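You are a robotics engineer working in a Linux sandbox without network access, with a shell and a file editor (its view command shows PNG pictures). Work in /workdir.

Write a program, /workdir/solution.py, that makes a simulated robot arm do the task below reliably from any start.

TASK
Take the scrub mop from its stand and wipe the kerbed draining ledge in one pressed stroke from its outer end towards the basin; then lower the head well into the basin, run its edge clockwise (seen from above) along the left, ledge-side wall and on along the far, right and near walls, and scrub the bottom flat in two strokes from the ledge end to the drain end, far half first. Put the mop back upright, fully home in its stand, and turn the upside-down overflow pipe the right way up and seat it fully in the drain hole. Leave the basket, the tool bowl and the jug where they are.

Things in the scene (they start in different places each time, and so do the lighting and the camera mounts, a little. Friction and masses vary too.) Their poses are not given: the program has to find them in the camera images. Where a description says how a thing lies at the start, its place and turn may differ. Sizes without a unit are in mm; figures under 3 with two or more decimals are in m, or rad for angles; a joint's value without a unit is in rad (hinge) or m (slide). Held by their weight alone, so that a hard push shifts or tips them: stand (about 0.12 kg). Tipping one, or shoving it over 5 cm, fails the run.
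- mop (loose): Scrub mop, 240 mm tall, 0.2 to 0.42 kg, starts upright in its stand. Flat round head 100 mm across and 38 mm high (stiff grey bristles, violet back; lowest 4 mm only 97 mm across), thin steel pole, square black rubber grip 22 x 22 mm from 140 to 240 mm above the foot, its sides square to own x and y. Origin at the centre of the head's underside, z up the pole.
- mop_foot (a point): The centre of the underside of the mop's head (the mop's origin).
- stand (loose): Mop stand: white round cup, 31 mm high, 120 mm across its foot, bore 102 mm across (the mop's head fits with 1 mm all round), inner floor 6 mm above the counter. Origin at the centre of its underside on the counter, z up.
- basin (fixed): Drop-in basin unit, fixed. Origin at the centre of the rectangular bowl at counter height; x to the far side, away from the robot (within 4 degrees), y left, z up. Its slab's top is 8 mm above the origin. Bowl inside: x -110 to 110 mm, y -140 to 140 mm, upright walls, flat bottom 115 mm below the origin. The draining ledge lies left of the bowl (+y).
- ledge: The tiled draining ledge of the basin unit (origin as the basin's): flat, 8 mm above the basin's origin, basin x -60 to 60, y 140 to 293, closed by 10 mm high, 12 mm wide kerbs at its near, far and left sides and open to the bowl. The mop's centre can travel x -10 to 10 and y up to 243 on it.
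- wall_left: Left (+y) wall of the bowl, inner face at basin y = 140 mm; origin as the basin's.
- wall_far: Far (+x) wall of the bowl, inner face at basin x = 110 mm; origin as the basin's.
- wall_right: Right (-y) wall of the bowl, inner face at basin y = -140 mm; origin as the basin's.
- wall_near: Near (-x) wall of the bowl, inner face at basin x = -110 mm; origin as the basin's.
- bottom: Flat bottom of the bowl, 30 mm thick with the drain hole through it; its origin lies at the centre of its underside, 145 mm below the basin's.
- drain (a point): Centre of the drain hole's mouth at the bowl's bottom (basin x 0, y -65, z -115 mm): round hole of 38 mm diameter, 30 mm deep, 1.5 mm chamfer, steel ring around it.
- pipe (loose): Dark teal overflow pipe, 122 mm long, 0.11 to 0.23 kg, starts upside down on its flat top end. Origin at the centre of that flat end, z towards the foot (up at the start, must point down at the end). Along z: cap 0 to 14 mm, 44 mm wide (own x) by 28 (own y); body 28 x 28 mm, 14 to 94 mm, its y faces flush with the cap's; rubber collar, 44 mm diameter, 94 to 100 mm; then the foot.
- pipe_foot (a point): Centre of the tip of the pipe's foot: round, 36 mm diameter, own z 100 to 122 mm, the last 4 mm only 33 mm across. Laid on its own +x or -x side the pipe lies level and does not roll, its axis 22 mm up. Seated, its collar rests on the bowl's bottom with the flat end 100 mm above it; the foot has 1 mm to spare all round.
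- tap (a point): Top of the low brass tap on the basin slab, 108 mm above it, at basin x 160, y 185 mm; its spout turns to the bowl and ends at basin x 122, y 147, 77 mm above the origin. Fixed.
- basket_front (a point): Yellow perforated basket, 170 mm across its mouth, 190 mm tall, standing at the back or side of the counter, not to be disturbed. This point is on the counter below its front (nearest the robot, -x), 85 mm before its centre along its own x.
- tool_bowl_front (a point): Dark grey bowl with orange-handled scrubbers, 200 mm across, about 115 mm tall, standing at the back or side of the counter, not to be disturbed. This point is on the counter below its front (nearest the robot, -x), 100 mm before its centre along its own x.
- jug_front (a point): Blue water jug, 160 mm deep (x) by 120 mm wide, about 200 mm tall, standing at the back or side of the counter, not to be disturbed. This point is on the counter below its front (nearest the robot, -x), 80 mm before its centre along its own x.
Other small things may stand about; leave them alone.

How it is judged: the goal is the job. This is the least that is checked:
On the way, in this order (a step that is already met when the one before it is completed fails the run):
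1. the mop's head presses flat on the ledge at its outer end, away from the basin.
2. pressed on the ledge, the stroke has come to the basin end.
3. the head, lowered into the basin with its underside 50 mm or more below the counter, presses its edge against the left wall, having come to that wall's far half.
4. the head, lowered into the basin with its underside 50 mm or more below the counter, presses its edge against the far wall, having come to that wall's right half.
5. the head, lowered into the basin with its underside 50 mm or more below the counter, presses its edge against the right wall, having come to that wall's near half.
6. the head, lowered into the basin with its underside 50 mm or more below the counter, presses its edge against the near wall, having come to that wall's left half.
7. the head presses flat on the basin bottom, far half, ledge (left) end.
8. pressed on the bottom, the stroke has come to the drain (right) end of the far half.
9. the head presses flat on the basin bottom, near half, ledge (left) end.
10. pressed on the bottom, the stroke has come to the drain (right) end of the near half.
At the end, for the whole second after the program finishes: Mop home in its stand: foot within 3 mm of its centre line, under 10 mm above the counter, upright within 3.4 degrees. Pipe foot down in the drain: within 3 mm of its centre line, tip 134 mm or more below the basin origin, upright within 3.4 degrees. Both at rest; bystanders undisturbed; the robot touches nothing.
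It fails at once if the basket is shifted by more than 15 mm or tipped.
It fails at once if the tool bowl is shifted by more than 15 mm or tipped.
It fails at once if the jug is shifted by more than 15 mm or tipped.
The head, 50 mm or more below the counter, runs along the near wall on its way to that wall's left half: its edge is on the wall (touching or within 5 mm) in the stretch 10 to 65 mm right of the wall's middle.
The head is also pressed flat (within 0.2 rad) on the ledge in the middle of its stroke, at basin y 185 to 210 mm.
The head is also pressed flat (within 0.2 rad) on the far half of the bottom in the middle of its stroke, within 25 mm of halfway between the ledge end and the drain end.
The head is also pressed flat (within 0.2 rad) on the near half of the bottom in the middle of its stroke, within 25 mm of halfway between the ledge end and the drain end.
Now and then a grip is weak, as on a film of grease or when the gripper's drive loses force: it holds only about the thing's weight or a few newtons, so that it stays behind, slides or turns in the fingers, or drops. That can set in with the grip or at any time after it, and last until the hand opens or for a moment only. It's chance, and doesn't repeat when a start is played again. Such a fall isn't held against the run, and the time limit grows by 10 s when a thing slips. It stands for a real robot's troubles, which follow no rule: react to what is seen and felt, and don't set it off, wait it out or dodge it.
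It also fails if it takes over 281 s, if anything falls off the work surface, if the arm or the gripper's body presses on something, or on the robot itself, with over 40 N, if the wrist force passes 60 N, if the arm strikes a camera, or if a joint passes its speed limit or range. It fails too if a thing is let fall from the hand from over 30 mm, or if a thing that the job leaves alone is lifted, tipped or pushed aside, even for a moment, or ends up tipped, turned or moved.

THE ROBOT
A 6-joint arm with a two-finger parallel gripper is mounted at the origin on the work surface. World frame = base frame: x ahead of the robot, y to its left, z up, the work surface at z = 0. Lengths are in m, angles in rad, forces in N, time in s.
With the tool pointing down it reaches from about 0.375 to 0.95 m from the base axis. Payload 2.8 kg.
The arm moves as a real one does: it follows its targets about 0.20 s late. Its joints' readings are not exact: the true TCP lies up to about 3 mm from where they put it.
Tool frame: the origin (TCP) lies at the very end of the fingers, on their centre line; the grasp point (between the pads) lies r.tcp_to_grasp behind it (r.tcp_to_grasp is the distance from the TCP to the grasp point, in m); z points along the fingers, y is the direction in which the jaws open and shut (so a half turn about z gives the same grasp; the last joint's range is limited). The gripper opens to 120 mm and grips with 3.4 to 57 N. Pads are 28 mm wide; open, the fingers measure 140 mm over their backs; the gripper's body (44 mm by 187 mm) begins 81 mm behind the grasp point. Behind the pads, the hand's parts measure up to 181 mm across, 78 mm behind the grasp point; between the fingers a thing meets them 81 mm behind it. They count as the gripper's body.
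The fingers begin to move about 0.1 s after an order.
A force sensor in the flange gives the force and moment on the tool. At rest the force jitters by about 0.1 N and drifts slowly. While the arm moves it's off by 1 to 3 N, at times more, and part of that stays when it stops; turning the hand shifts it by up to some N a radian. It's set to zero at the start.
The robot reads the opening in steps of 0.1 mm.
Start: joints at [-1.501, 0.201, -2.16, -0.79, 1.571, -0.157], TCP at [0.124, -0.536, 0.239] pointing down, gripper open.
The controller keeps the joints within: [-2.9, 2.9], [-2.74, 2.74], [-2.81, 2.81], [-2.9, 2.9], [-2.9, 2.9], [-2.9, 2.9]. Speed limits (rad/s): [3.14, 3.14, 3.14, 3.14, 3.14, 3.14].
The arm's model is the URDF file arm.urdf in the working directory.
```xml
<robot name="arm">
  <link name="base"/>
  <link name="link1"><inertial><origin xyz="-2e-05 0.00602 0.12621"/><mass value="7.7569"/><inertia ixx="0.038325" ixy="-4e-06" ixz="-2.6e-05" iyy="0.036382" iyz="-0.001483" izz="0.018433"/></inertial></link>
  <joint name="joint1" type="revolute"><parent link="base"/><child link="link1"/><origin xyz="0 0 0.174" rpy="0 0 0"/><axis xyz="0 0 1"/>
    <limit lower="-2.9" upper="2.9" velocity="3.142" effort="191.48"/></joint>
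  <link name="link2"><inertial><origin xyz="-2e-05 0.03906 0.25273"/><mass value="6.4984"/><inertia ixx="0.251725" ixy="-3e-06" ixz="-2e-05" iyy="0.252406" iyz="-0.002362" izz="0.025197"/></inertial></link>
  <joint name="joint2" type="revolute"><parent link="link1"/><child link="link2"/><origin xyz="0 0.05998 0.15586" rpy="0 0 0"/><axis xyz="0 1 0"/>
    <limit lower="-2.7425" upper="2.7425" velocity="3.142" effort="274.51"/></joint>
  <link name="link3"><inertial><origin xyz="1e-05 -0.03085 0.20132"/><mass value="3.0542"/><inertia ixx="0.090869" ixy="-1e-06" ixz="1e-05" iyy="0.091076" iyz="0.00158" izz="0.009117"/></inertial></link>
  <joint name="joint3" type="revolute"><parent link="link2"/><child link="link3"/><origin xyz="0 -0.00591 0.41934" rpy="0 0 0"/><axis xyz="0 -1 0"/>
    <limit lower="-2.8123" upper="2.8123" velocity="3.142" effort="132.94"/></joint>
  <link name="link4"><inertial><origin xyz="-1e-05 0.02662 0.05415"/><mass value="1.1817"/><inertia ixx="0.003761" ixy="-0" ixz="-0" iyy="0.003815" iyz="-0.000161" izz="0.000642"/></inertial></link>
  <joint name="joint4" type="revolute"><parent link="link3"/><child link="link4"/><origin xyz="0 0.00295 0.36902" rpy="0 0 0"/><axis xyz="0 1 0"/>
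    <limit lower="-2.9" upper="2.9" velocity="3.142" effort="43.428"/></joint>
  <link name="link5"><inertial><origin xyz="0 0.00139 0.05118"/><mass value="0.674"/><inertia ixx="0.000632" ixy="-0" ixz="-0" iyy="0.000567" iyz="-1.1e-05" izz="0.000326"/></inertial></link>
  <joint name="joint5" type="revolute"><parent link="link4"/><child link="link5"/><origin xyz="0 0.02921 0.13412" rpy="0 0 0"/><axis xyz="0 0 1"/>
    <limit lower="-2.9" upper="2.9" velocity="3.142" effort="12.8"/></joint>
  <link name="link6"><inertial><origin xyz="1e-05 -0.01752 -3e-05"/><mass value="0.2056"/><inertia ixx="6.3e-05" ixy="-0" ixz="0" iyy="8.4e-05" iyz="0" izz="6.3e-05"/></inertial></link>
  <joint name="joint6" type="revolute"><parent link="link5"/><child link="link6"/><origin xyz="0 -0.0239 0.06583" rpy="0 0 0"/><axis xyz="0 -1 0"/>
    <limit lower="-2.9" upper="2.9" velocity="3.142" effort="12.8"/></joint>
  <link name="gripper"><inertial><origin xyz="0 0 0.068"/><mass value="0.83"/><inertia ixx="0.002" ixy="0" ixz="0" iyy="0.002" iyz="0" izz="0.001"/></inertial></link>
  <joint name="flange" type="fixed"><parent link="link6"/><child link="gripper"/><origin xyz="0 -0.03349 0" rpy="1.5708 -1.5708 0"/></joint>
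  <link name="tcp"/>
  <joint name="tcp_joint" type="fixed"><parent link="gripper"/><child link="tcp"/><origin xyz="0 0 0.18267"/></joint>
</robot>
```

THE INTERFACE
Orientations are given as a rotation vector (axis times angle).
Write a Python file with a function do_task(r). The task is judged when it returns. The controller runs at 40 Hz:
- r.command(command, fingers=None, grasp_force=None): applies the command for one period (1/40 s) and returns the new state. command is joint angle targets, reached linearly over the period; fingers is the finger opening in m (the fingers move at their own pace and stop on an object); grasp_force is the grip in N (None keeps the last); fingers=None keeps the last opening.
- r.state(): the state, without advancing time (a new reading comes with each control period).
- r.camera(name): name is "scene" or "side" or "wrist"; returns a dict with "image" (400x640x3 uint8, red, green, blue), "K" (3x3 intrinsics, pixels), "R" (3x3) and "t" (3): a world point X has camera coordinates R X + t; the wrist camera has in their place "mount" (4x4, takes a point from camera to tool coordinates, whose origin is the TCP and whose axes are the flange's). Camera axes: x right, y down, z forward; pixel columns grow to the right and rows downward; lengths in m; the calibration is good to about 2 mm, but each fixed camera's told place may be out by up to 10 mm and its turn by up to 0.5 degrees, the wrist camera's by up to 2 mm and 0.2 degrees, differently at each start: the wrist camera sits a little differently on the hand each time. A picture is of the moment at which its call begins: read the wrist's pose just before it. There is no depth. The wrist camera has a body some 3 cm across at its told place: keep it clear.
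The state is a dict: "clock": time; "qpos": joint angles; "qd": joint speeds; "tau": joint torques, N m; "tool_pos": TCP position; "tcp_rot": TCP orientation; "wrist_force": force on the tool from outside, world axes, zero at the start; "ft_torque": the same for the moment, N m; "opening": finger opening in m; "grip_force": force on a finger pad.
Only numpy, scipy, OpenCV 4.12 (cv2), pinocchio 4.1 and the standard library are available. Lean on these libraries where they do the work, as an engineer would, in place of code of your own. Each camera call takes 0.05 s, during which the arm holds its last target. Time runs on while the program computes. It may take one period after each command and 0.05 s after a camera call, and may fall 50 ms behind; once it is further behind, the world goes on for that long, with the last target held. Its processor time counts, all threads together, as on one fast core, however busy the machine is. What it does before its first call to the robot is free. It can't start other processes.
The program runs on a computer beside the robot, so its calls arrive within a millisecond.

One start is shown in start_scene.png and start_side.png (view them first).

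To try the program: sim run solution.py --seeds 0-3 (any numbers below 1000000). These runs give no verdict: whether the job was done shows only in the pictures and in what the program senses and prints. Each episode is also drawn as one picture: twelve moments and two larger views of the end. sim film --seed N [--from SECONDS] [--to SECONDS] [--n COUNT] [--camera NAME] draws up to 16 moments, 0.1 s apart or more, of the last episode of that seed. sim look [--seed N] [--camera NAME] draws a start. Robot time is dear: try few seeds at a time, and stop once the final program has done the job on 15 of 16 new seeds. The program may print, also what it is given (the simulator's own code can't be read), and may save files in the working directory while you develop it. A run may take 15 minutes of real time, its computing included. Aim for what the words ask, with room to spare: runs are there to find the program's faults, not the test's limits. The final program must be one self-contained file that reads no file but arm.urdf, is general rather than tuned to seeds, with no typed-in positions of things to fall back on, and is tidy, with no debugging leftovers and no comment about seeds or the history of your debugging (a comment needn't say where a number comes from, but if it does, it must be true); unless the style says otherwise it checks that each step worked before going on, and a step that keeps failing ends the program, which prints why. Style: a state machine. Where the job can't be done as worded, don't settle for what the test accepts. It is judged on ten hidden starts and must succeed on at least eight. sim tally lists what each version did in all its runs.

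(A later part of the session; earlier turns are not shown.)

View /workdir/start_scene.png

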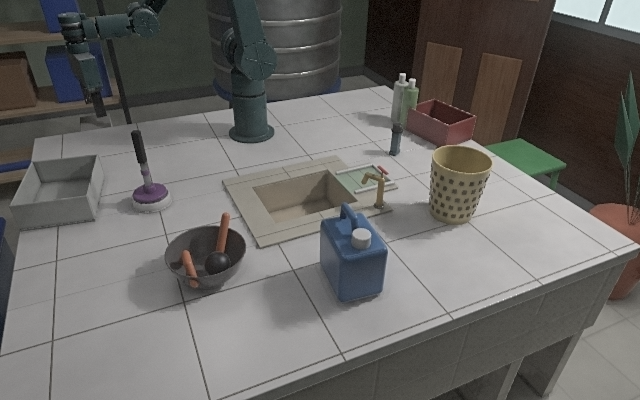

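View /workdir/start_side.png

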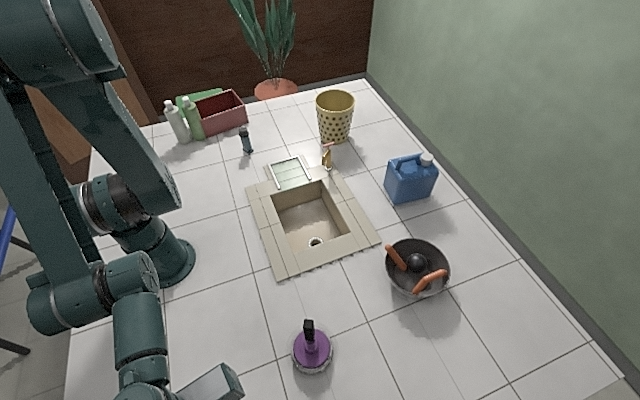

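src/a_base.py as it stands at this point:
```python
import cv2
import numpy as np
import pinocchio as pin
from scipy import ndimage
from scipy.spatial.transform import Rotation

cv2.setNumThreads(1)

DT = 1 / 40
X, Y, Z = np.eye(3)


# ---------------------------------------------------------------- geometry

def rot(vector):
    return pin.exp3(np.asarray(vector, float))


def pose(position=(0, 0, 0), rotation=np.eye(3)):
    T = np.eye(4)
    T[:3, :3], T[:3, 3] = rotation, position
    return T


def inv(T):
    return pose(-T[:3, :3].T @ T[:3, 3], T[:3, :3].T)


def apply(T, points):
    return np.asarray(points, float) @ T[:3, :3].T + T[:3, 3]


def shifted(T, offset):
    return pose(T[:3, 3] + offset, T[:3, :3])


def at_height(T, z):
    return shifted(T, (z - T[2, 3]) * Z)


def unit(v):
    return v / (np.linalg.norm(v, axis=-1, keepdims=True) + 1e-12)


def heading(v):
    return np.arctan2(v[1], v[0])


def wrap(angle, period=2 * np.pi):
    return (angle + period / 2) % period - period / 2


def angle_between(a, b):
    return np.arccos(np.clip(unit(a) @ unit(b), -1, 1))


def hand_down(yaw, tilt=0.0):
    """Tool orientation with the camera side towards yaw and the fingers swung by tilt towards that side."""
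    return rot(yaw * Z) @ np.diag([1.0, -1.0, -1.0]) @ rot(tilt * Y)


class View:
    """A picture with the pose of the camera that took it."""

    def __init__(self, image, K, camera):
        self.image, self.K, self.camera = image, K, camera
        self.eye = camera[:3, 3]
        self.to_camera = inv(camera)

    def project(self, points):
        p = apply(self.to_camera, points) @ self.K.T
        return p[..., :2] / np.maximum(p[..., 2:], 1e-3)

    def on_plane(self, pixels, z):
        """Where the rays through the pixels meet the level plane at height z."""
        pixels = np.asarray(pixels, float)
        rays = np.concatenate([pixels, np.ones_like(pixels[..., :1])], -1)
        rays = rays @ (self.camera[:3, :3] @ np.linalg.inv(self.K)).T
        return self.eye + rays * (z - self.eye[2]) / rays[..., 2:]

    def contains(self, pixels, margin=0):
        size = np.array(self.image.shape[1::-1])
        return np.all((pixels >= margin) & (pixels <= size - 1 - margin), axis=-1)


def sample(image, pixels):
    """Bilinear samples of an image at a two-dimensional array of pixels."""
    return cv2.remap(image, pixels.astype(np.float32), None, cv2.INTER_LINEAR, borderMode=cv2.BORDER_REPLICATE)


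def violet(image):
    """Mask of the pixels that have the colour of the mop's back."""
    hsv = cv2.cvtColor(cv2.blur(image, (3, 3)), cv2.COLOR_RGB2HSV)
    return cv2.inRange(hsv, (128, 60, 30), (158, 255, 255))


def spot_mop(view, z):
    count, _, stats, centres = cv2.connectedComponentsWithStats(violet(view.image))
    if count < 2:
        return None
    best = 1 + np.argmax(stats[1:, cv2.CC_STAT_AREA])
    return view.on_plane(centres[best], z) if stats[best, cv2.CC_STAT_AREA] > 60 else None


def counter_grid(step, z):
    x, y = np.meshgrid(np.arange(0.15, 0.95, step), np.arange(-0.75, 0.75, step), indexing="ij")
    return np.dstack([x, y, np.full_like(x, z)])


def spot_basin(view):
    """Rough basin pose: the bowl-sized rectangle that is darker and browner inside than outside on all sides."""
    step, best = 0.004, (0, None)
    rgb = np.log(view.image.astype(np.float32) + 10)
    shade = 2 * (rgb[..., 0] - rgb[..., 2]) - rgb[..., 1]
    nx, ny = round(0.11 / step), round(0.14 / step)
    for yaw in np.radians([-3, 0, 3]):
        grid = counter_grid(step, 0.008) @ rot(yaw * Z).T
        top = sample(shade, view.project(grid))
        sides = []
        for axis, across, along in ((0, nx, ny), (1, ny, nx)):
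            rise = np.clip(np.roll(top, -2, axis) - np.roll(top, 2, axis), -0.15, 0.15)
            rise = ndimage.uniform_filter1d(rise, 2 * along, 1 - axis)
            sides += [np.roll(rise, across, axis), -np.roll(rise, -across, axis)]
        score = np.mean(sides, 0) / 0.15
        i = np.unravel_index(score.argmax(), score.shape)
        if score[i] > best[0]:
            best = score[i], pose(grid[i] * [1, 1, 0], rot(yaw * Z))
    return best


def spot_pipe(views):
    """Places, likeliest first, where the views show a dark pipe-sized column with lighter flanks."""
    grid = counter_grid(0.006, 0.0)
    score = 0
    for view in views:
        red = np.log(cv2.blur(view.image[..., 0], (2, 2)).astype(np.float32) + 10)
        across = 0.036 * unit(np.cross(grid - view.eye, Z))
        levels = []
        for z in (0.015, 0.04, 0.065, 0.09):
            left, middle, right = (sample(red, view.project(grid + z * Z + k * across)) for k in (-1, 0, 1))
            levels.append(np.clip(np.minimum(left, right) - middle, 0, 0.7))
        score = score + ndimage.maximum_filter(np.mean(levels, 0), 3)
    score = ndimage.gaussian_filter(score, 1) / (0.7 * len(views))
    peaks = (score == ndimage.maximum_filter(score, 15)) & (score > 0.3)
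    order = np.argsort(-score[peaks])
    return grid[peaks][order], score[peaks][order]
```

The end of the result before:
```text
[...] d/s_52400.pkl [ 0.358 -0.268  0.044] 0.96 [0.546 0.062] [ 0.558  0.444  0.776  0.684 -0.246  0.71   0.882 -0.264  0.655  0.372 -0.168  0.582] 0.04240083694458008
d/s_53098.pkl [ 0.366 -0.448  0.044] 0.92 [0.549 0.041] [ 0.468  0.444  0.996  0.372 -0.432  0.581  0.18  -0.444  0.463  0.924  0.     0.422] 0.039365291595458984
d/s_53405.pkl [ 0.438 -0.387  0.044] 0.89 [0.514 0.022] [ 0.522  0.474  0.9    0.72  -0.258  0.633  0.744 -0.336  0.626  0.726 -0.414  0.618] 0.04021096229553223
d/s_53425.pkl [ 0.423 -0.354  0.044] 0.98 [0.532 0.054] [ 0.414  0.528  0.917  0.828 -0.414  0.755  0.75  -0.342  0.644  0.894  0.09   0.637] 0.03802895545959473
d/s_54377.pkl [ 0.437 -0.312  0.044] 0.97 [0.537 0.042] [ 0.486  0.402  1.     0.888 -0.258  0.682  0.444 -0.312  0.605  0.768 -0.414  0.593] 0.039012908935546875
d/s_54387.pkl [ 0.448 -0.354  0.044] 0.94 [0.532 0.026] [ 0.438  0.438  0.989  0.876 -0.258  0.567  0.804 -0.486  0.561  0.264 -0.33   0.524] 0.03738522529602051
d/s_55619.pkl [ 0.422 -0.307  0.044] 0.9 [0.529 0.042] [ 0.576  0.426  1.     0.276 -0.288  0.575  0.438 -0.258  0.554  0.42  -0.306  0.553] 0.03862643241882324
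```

```bash
cd /workdir; cat > src/survey_arm.py <<'E'
import pickle
class Arm:
    def __init__(s,r):
        s.m=pin.buildModelFromUrdf("arm.urdf"); s.d=s.m.createData(); s.f=s.m.getFrameId("tcp")
        s.r=r; s.s=r.state(); s.q=np.array(s.s['qpos']); s.T=s.fk(s.q); s.log=[]; s.pics=[]
    def fk(s,q):
        pin.framesForwardKinematics(s.m,s.d,q); return s.d.oMf[s.f].homogeneous.copy()
    def ik(s,T,q):
        for _ in range(10):
            C=s.fk(q); e=np.r_[T[:3,3]-C[:3,3],pin.log3(T[:3,:3]@C[:3,:3].T)]
            if abs(e).max()<1e-6: break
            q=q+np.linalg.solve(pin.computeFrameJacobian(s.m,s.d,q,s.f,pin.LOCAL_WORLD_ALIGNED),e)
        return q
    def tool(s): return pose(s.s['tool_pos'],rot(s.s['tcp_rot']))
    def step(s,T=None,**k):
        if T is not None: s.q=s.ik(T,s.q); s.T=T
        s.s=s.r.command(s.q,**k); s.log.append((s.q,s.T,s.s))
    def wait(s,t,**k):
        for _ in range(int(t*40)): s.step(**k)
    def move(s,T,v=.25):
        A=s.T; d=T[:3,3]-A[:3,3]; w=pin.log3(T[:3,:3]@A[:3,:3].T)
        n=int(40*max(np.linalg.norm(d)/v,np.linalg.norm(w)/.9,.7))
        for i in range(1,n+1):
            u=i/n;u=u**3*(10-15*u+6*u*u); s.step(pose(A[:3,3]+u*d,rot(u*w)@A[:3,:3]))
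    def look(s,name):
        s.wait(.6); T=s.tool(); c=s.r.camera('wrist'); s.pics.append((name,c['image'],c['K'],T,c['mount']))
        print(name,(s.s['qpos']-s.q)*1e3,(T-s.T)[:3,3]*1e3,s.s['wrist_force'],s.s['ft_torque'])
def do_task(r):
    np.set_printoptions(precision=2,suppress=True,linewidth=200)
    a=Arm(r); D={n:r.camera(n) for n in ("scene","side")}
    V=[View(D[n]['image'],D[n]['K'],inv(pose(D[n]['t'],D[n]['R']))) for n in('side','scene')]
    m=spot_mop(V[0],.044)*[1,1,0];B=spot_basin(V[0])[1];p=spot_pipe(V)[0][0]
    a.move(at_height(a.T,.34))
    for yaw,z in((-1.5,.33),(0,.33),(0,.27),(1.2,.3)):
        a.move(pose(m+z*Z,hand_down(yaw))); a.look('mop')
    a.move(pose(apply(B,[0,0,.3]),hand_down(0))); a.look('basin')
    a.move(pose(apply(B,[0,0,.18]),hand_down(0))); a.look('basin')
    a.move(pose(apply(B,[0,-.065,.03]),hand_down(1.57))); a.look('drain')
    a.move(pose(apply(B,[0,.18,.16]),hand_down(1.57))); a.look('ledge')
    a.move(pose(p+.2*Z,hand_down(1.57))); a.look('pipe')
    a.move(pose(p+.2*Z,hand_down(0))); a.look('pipe')
    a.move(pose(p+[0,-.09,.17],hand_down(1.57,.7))); a.look('pipe')
    a.move(pose(p+[0,-.07,.17],hand_down(1.57,.9))); a.wait(1.5,fingers=0.028);a.look('pipe')
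    pickle.dump((a.pics,a.log,m,B,p),open('d/v_%05d.pkl'%(abs(D['side']['t'][0])*1e5),'wb'))
E
cat src/a_base.py src/survey_arm.py > p1.py; sim run p1.py --seeds 2-3; cat > mont.py <<'E'
import pickle,sys,cv2,numpy as np
P=pickle.load(open(sys.argv[1],'rb'))[0]
I=[p[1][...,::-1] for p in P]
cv2.imwrite(sys.argv[2],np.vstack([np.hstack(I[i:i+3]) for i in range(0,12,3)]))
E
python3 mont.py d/v_55619.pkl m1.png;python3 mont.py d/v_53405.pkl m2.png
```

View /workdir/m1.png

View /workdir/m2.png

```text
seed 2: ran (26.65 s)
  peaks (forces smoothed over 0.04 s; joint_speed as a share of its limit): {'wrist_N': 2.02, 'joint_speed': 0.76}
  printed:
    mop [-0.43 -0.37 -0.24  0.61  0.02 -0.05] [-0.3  -0.   -0.06] [-0.28 -0.62 -0.03] [ 0.01 -0.   -0.  ]
    mop [ 0.   -0.01 -0.01  0.09  0.02  0.19] [-0.01  0.02 -0.02] [-0.5   2.81  0.19] [-0.02 -0.01 -0.01]
    mop [-0.   -0.26  0.49 -0.02  0.02  0.02] [ 0.18 -0.18  0.37] [-0.41  2.03  0.18] [-0.01  0.01 -0.01]
    mop [-0.    0.45 -0.71 -0.84  0.01  0.04] [-0.09  0.1  -0.42] [-2.68  2.67 -0.42] [-0.   -0.01 -0.  ]
    basin [-0.35 -0.64 -0.13  0.19  0.02 -0.34] [-0.07 -0.17  0.23] [-0.87  2.16  0.35] [-0.01 -0.01 -0.03]
    basin [ 0.03 -0.6   1.04  0.8   0.02 -0.06] [ 0.47 -0.02  0.57] [-0.1   2.29  1.12] [-0.03 -0.   -0.  ]
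    drain [ 0.23 -0.1  -0.33  0.01  0.01  0.19] [-0.16  0.16 -0.03] [-3.57  2.87 -0.26] [-0.03 -0.04  0.04]
    ledge [-0.6   0.37 -0.5  -0.41  0.02 -0.15] [-0.1  -0.38 -0.33] [-3.97  2.42  0.45] [-0.02 -0.03  0.03]
    pipe [-0.5  -0.63 -0.54 -0.05  0.02 -0.01] [ 0.07 -0.37  0.2 ] [-3.86  2.16 -0.07] [-0.02 -0.04  0.04]
    pipe [-0.   -0.01 -0.03 -0.01  0.02 -0.01] [-0.01 -0.   -0.  ] [-0.67  2.47  0.04] [-0.02  0.01 -0.02]
    pipe [ 0.31  0.91  1.85 -0.42 -0.44  0.18] [0.74 0.24 0.15] [-3.59  1.71  1.15] [-0.54 -0.04 -0.  ]
    pipe [-0.    0.03 -0.05  0.02 -0.   -0.02] [-0.03 -0.01 -0.04] [-3.73  0.64  0.95] [-0.67 -0.05 -0.02]
seed 3: ran (27.02 s)
  peaks (forces smoothed over 0.04 s; joint_speed as a share of its limit): {'wrist_N': 2.08, 'joint_speed': 0.69}
  printed:
    mop [-0.44 -0.38 -0.22  0.62  0.02 -0.06] [-0.32 -0.01 -0.02] [-0.2  -0.57 -0.38] [-0.01  0.   -0.02]
    mop [-0.   -0.01 -0.01  0.09  0.02  0.19] [-0.02  0.02 -0.02] [-2.71 -0.09 -0.29] [0.02 0.03 0.  ]
    mop [ 0.   -0.25  0.42 -0.02  0.02  0.01] [ 0.14 -0.17  0.36] [-2.16  0.03  0.17] [ 0.01  0.02 -0.  ]
    mop [-0.    0.45 -0.71 -0.85  0.01  0.04] [-0.08  0.1  -0.45] [-3.11 -2.34 -0.6 ] [-0.03  0.04  0.02]
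    basin [-0.31 -0.56 -0.15  0.82  0.02 -0.25] [-0.24 -0.12  0.04] [-2.59 -0.26 -0.17] [ 0.02  0.05 -0.  ]
    basin [ 0.02 -0.61  1.07  0.08  0.02 -0.04] [ 0.66 -0.07  0.72] [-2.26 -0.22 -0.51] [-0.    0.02 -0.01]
    drain [ 0.23 -0.16 -0.32  0.    0.01  0.19] [-0.13  0.16  0.01] [-2.61 -2.1  -0.52] [-0.01  0.04  0.02]
    ledge [-0.62  0.41 -0.53 -0.43  0.02 -0.15] [-0.13 -0.37 -0.34] [-2.44 -3.28 -0.61] [-0.04  0.05  0.02]
    pipe [-0.42 -0.44 -0.42 -0.03  0.02  0.01] [ 0.08 -0.3   0.11] [-2.2  -2.3  -0.07] [-0.02  0.04  0.02]
    pipe [-0.01 -0.01 -0.03 -0.    0.02 -0.01] [-0.01 -0.01 -0.  ] [-2.18  0.26  0.31] [0.01 0.03 0.  ]
    pipe [ 0.31 -0.67  0.48 -0.41 -0.44  0.17] [0.31 0.19 0.61] [-2.9  -2.08 -0.66] [-0.57  0.01  0.03]
    pipe [-0.01  0.   -0.    0.    0.   -0.  ] [ 0. -0. -0.] [-2.79 -2.04 -1.02] [-0.67  0.01  0.05]
seed 2 drawn, picture: /workdir/pics/film_19_2.png
seed 3 drawn, picture: /workdir/pics/film_19_3.png
2 run
```

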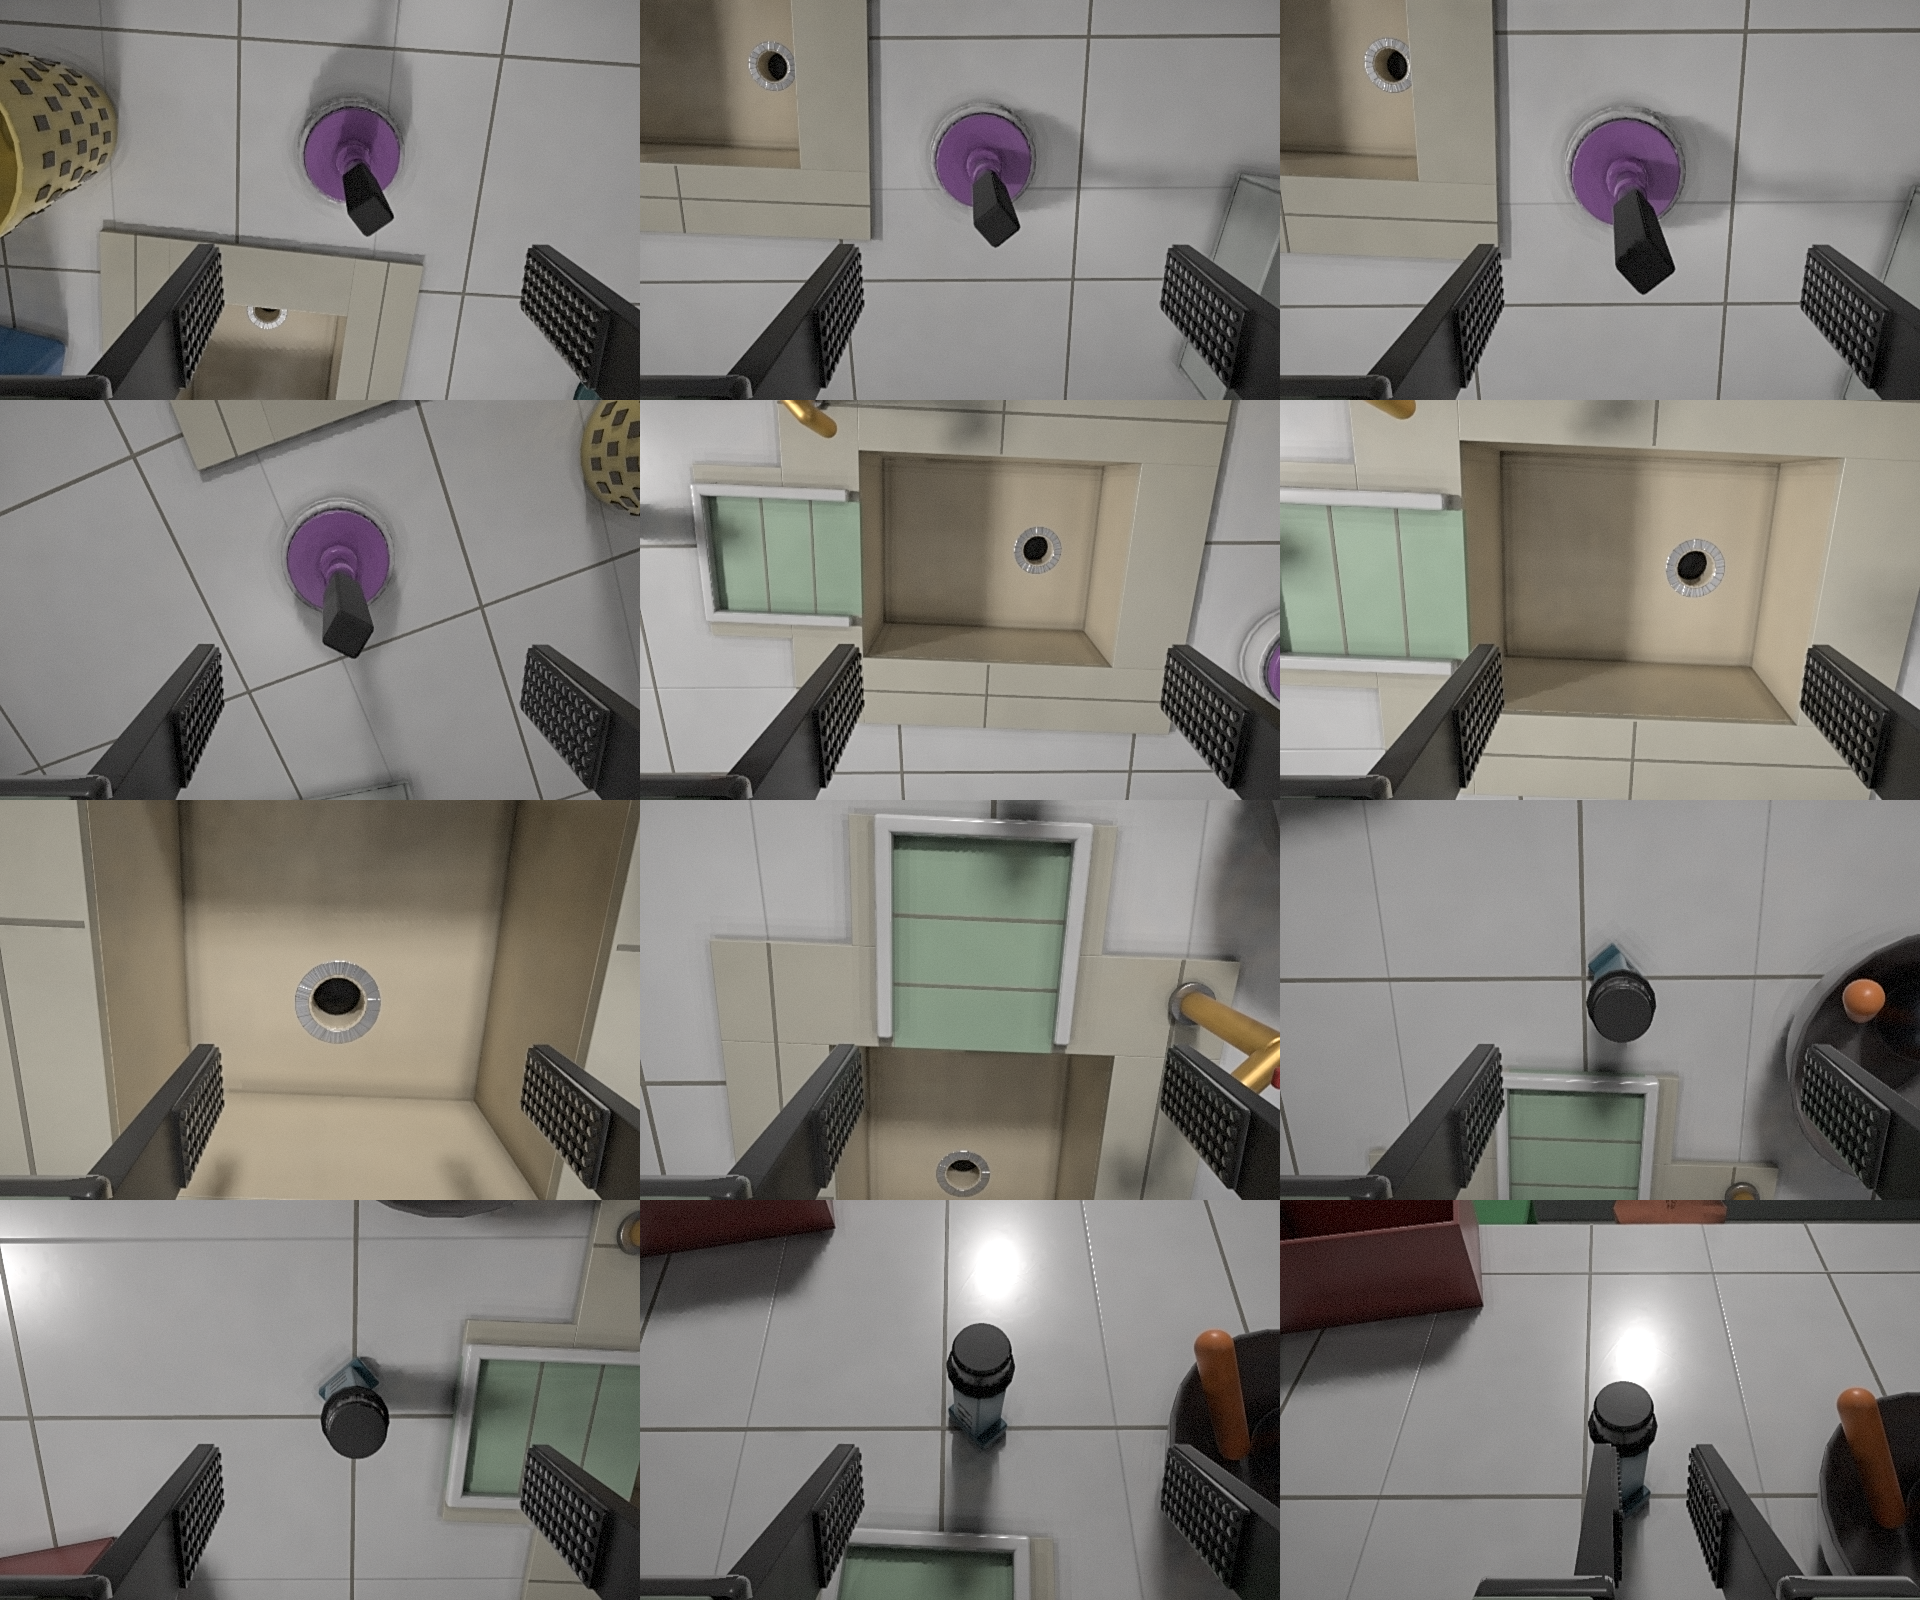

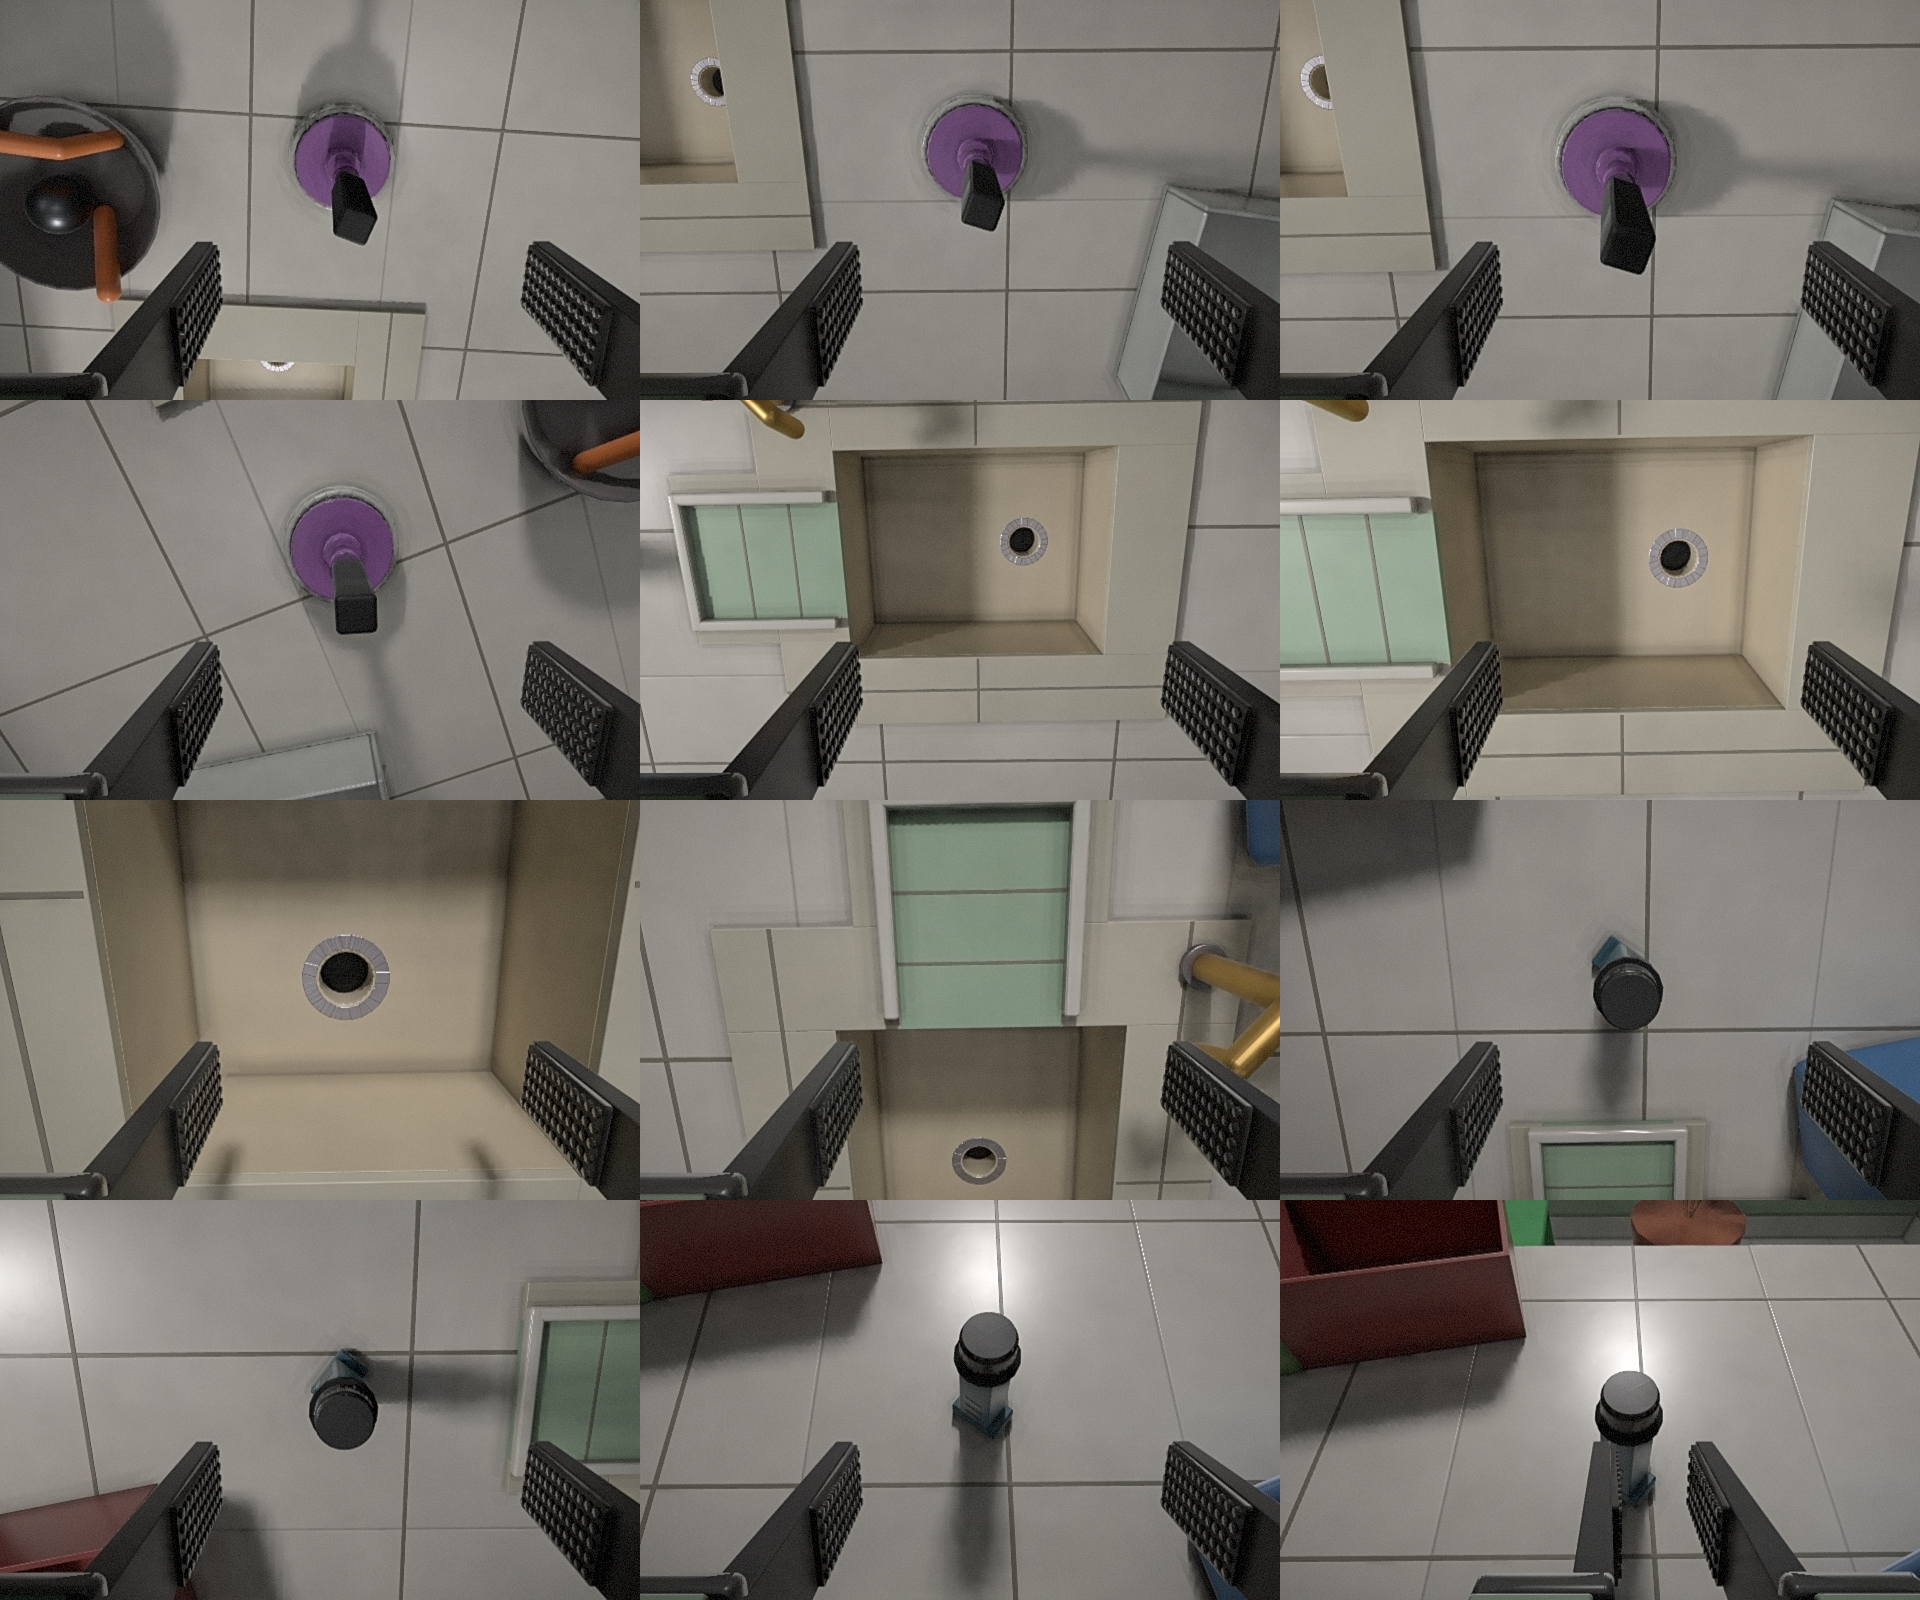

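```bash
cd /workdir; cat > src/b_fit.py <<'E'


# ---------------------------------------------------------------- fitting outlines to wrist pictures

# Weights on log(red, green, blue) that are higher inside a part than around it.
DARK = (-0.7, -0.3, 0.0)
VIOLET = (1.0, -2.0, 1.0)
BROWN = (2.5, -2.0, -1.5)
STEEL = (-3.0, 0.0, 3.0)


def block(half_x, half_y, *heights):
    return np.array([[sx * half_x, sy * half_y, z] for z in heights for sx in (-1, 1) for sy in (-1, 1)])


def drum(radius, *heights):
    turn = np.linspace(0, 2 * np.pi, 36, endpoint=False)
    return np.array([[radius * np.cos(a), radius * np.sin(a), z] for z in heights for a in turn])


DRAIN = np.array([0, -0.065, -0.115])
# A shape is a list of convex parts: (corners, colour).
MOP_BACK = [(drum(0.047, 0.038), VIOLET)]
MOP_GRIP = [(block(0.011, 0.011, 0.14, 0.24), DARK)]
PIPE = [(block(0.022, 0.014, 0, 0.014), DARK), (block(0.014, 0.014, 0.014, 0.094), DARK),
        (drum(0.022, 0.094, 0.1), DARK), (np.r_[drum(0.018, 0.1, 0.118), drum(0.0165, 0.122)], DARK)]
RING = [(drum(0.03, 0) + DRAIN, STEEL)]
BASIN = [(block(0.11, 0.14, 0.008), BROWN)] + RING


def hull(pixels):
    """Indices of the convex hull's corners, with each side's vector and outward normal."""
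    order = cv2.convexHull(pixels.astype(np.float32), returnPoints=False)[:, 0]
    sides = pixels[np.roll(order, -1)] - pixels[order]
    return order, sides, unit(np.c_[sides[:, 1], -sides[:, 0]])


def outline(shape, T, view, spacing=4.0):
    """Points on the shape (own frame) that make its visible outline, and their outward normals in the picture."""
    projected = [view.project(apply(T, corners)) for corners, _ in shape]
    hulls = [hull(pixels) for pixels in projected]
    points, normals, colours = [], [], []
    for i, (corners, colour) in enumerate(shape):
        order, sides, outward = hulls[i]
        run = np.r_[0, np.cumsum(np.linalg.norm(sides, axis=1))]
        at = np.interp(np.arange(0, run[-1], max(spacing, run[-1] / 120)), run, np.arange(len(run)))
        side, share = at.astype(int), (at % 1)[:, None]
        own = (1 - share) * corners[order[side]] + share * corners[np.roll(order, -1)[side]]
        pixels = view.project(apply(T, own))
        keep = view.sees(pixels)
        for j, (other, _, other_outward) in enumerate(hulls):
            if j != i and shape[j][1] == colour:
                outside = pixels @ other_outward.T - np.sum(projected[j][other] * other_outward, 1)
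                keep &= outside.max(1) > 1.0
        points.append(own[keep])
        normals.append(outward[side][keep])
        colours.append(np.tile(colour, (keep.sum(), 1)))
    return np.vstack(points), np.vstack(normals), np.vstack(colours)


def contrast(shape, T, view, reach):
    """The outline, and the fall in its colour across it at every half pixel within reach."""
    points, normals, colours = outline(shape, T, view)
    if not len(points):
        return points, normals, np.zeros((0, 4 * reach + 1))
    steps = np.arange(-reach - 1, reach + 1.1, 0.5)
    pixels = view.project(apply(T, points))[:, None] + steps[:, None] * normals[:, None]
    profile = np.einsum("psc,pc->ps", sample(view.log, pixels), colours)
    return points, normals, profile[:, :-4] - profile[:, 4:]


def match(shape, T, views):
    """Share of the outline that lies on an edge of the right colour."""
    fall = np.vstack([contrast(shape, T, view, 1)[2] for view in views]).max(1)
    return np.clip((fall - 0.05) / 0.15, 0, 1).mean() if len(fall) > 15 else 0.0


def fit(shape, T, views, freedom, reaches=(16, 10, 6, 3, 3), pivot=(0, 0, 0)):
    """Move pose T until the outline lies on the pictures' edges; returns the pose and its match.

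    Each row of freedom is a permitted motion (shift, turn about the pivot; world axes) of a plausible size.
    """
    for reach in reaches:
        centre = apply(T, pivot)
        offsets = np.arange(-reach, reach + 0.1, 0.5)
        rows, gaps, weights = [], [], []
        for view in views:
            points, normals, fall = contrast(shape, T, view, reach)
            peak = (fall * (1 - 0.4 * (offsets / reach) ** 2)).argmax(1)
            near = np.maximum(fall, 1e-6) ** 2 * (abs(offsets - offsets[peak, None]) <= 1)
            gaps.append(near @ offsets / near.sum(1))
            weights.append(np.clip((fall.max(1) - 0.05) / 0.2, 0, 1))
            world = apply(T, points)
            moved = world + 0.01 * (freedom[:, None, :3] + np.cross(freedom[:, None, 3:], world - centre))
            rows.append(100 * np.sum((view.project(moved) - view.project(world)) * normals, -1).T)
        J, gap, weight = np.vstack(rows), np.concatenate(gaps), np.concatenate(weights)
        change = np.zeros(len(freedom))
        for scale in (reach, reach / 2, reach / 3, reach / 4):
            w = weight / (1 + ((gap - J @ change) / scale) ** 2) ** 2
            change = np.linalg.solve(J.T * w @ J + 4 * np.eye(len(change)), J.T * w @ gap)
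        motion = change @ freedom
        T = pose(centre + motion[:3], rot(motion[3:])) @ shifted(T, -centre)
    return T, match(shape, T, views)


SLIDE = np.diag([0.01, 0.01, 0, 0, 0, 0])[:2]
SLIDE_AND_TURN = np.r_[SLIDE, [[0, 0, 0, 0, 0, 0.3]]]
ANY_MOTION = np.diag([0.01, 0.01, 0.01, 0.1, 0.1, 0.1])
E
python3 - <<'E'
s=open('/workdir/src/a_base.py').read()
i=s.index("    def contains");j=s.index("def sample")
s=s[:i]+'''    def hide(self, corners):
        """Mark what lies behind a convex body as unseen."""
        polygon = cv2.convexHull(self.project(corners).astype(np.int32))
        cv2.fillConvexPoly(self.visible, polygon, 0)

    def sees(self, pixels):
        column, row = np.clip(pixels, 0, np.array(self.visible.shape[::-1]) - 1).astype(int).T
        return self.visible[row, column] > 0


'''+s[j:]
s=s.replace("        self.to_camera = inv(camera)\n","""        self.to_camera = inv(camera)
        self.log = cv2.LUT(cv2.GaussianBlur(image, (3, 3), 0.7), np.log(np.arange(256, dtype=np.float32) + 25))
        self.visible = np.pad(np.ones(np.array(image.shape[:2]) - 8, np.uint8), 4)
""")
open('/workdir/src/a_base.py','w').write(s)
E
cat > t2.py <<'E'
exec(open('src/a_base.py').read());exec(open('src/b_fit.py').read())
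import glob,pickle,time
np.set_printoptions(precision=1,suppress=True,linewidth=200)
out=[]
def draw(shape,T,v,half=80):
    p=v.project(apply(T,outline(shape,T,v)[0])); c=(p.min(0)+p.max(0))/2; k=200/half
    M=np.array([[k,0,200-k*c[0]],[0,k,200-k*c[1]]]); im=cv2.warpAffine(v.image[...,::-1],M,(400,400),flags=2)
    for q in p: cv2.circle(im,tuple(np.round(M@[*q,1]).astype(int)),1,(0,255,0),-1)
    out.append(im)
def rep(n,T,s): print(n,T[:3,3]*1e3,round(np.degrees(heading(T[:3,0])),1),round(s,2))
for f in sorted(glob.glob('d/v_*')):
    P,_,m,B,p=pickle.load(open(f,'rb')); V=[View(x[1],x[2],x[3]@x[4]) for x in P]
    for v,x in zip(V,P):
        for sg in(-1,1): v.hide(apply(x[3],block(.017,.012,-.08,.003)+sg*.069*Y))
    for v in V[:4]:
        t=time.time()
        T,s=fit(MOP_BACK,pose(spot_mop(v,.044)-.038*Z),[v],SLIDE); rep('back',T,s)
        rep('  z',*fit(MOP_BACK,T,[v],ANY_MOTION[:3]))
        G,s=max((fit(MOP_GRIP,T@pose(rotation=rot(a*Z)),[v],SLIDE_AND_TURN) for a in(0,.52,1.05)),key=lambda x:x[1]); rep('grip',G,s)
    print(time.time()-t)
    draw(MOP_BACK+MOP_GRIP,G,v,90)
    for v in V[4:7]:
        T,s=fit(BASIN,B,[v],SLIDE_AND_TURN,(24,16,10,6,3,3));rep('basin',T,s)
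        if v is V[5]: draw(BASIN,T,v,220)
        T,s=fit(RING,T,[v],SLIDE);rep(' ring',T,s);rep('  z',*fit(RING,T,[v],ANY_MOTION[:3]))
    draw(RING,T,v,60)
    for v in V[8:11]:
        R=[fit(PIPE,pose(p,rot(a*Z)),[v],SLIDE_AND_TURN,(24,16,10,6,3,3)) for a in np.arange(6)*np.pi/6]
        print([(int(np.degrees(heading(T[:3,0]))%180),round(float(s),2)) for T,s in R])
        T,s=max(R,key=lambda x:x[1]);rep('pipe',T,s)
        if v is not V[8]:draw(PIPE,T,v)
cv2.imwrite('m1.png',np.vstack([np.hstack(out[i:i+5]) for i in (0,5)]))
E
python3 t2.py
```

View /workdir/m1.png

```text
back [ 439.9 -380.4    6. ] 0.0 0.6
  z [ 438.8 -382.9   28.1] 0.0 0.88
grip [ 438.  -378.5    6. ] 90.1 0.78
back [ 441.1 -379.1    6. ] 0.0 0.64
  z [ 442.8 -376.9   29.8] 0.0 0.86
grip [ 438.  -377.9    6. ] -4.9 0.69
back [ 440.7 -379.8    6. ] 0.0 0.63
  z [ 443.  -377.2   26. ] 0.0 0.86
grip [ 438.  -378.1    6. ] 83.8 0.7
back [ 438.9 -376.5    6. ] 0.0 0.74
  z [ 438.7 -372.7   28.4] 0.0 0.86
grip [ 438.6 -377.3    6. ] 72.5 0.63
0.011791706085205078
basin [507.8  29.3   0. ] 1.0 0.86
 ring [507.4  29.5   0. ] 1.0 0.93
  z [490.5  17.8 -31. ] 1.0 0.33
Traceback (most recent call last):
  File "/workdir/t2.py", line 23, in <module>
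    T,s=fit(BASIN,B,[v],SLIDE_AND_TURN,(24,16,10,6,3,3));rep('basin',T,s)
        ~~~^^^^^^^^^^^^^^^^^^^^^^^^^^^^^^^^^^^^^^^^^^^^^
  File "<string>", line 88, in fit
  File "<string>", line 63, in contrast
  File "<string>", line 48, in outline
IndexError: index 4 is out of bounds for axis 0 with size 4
```

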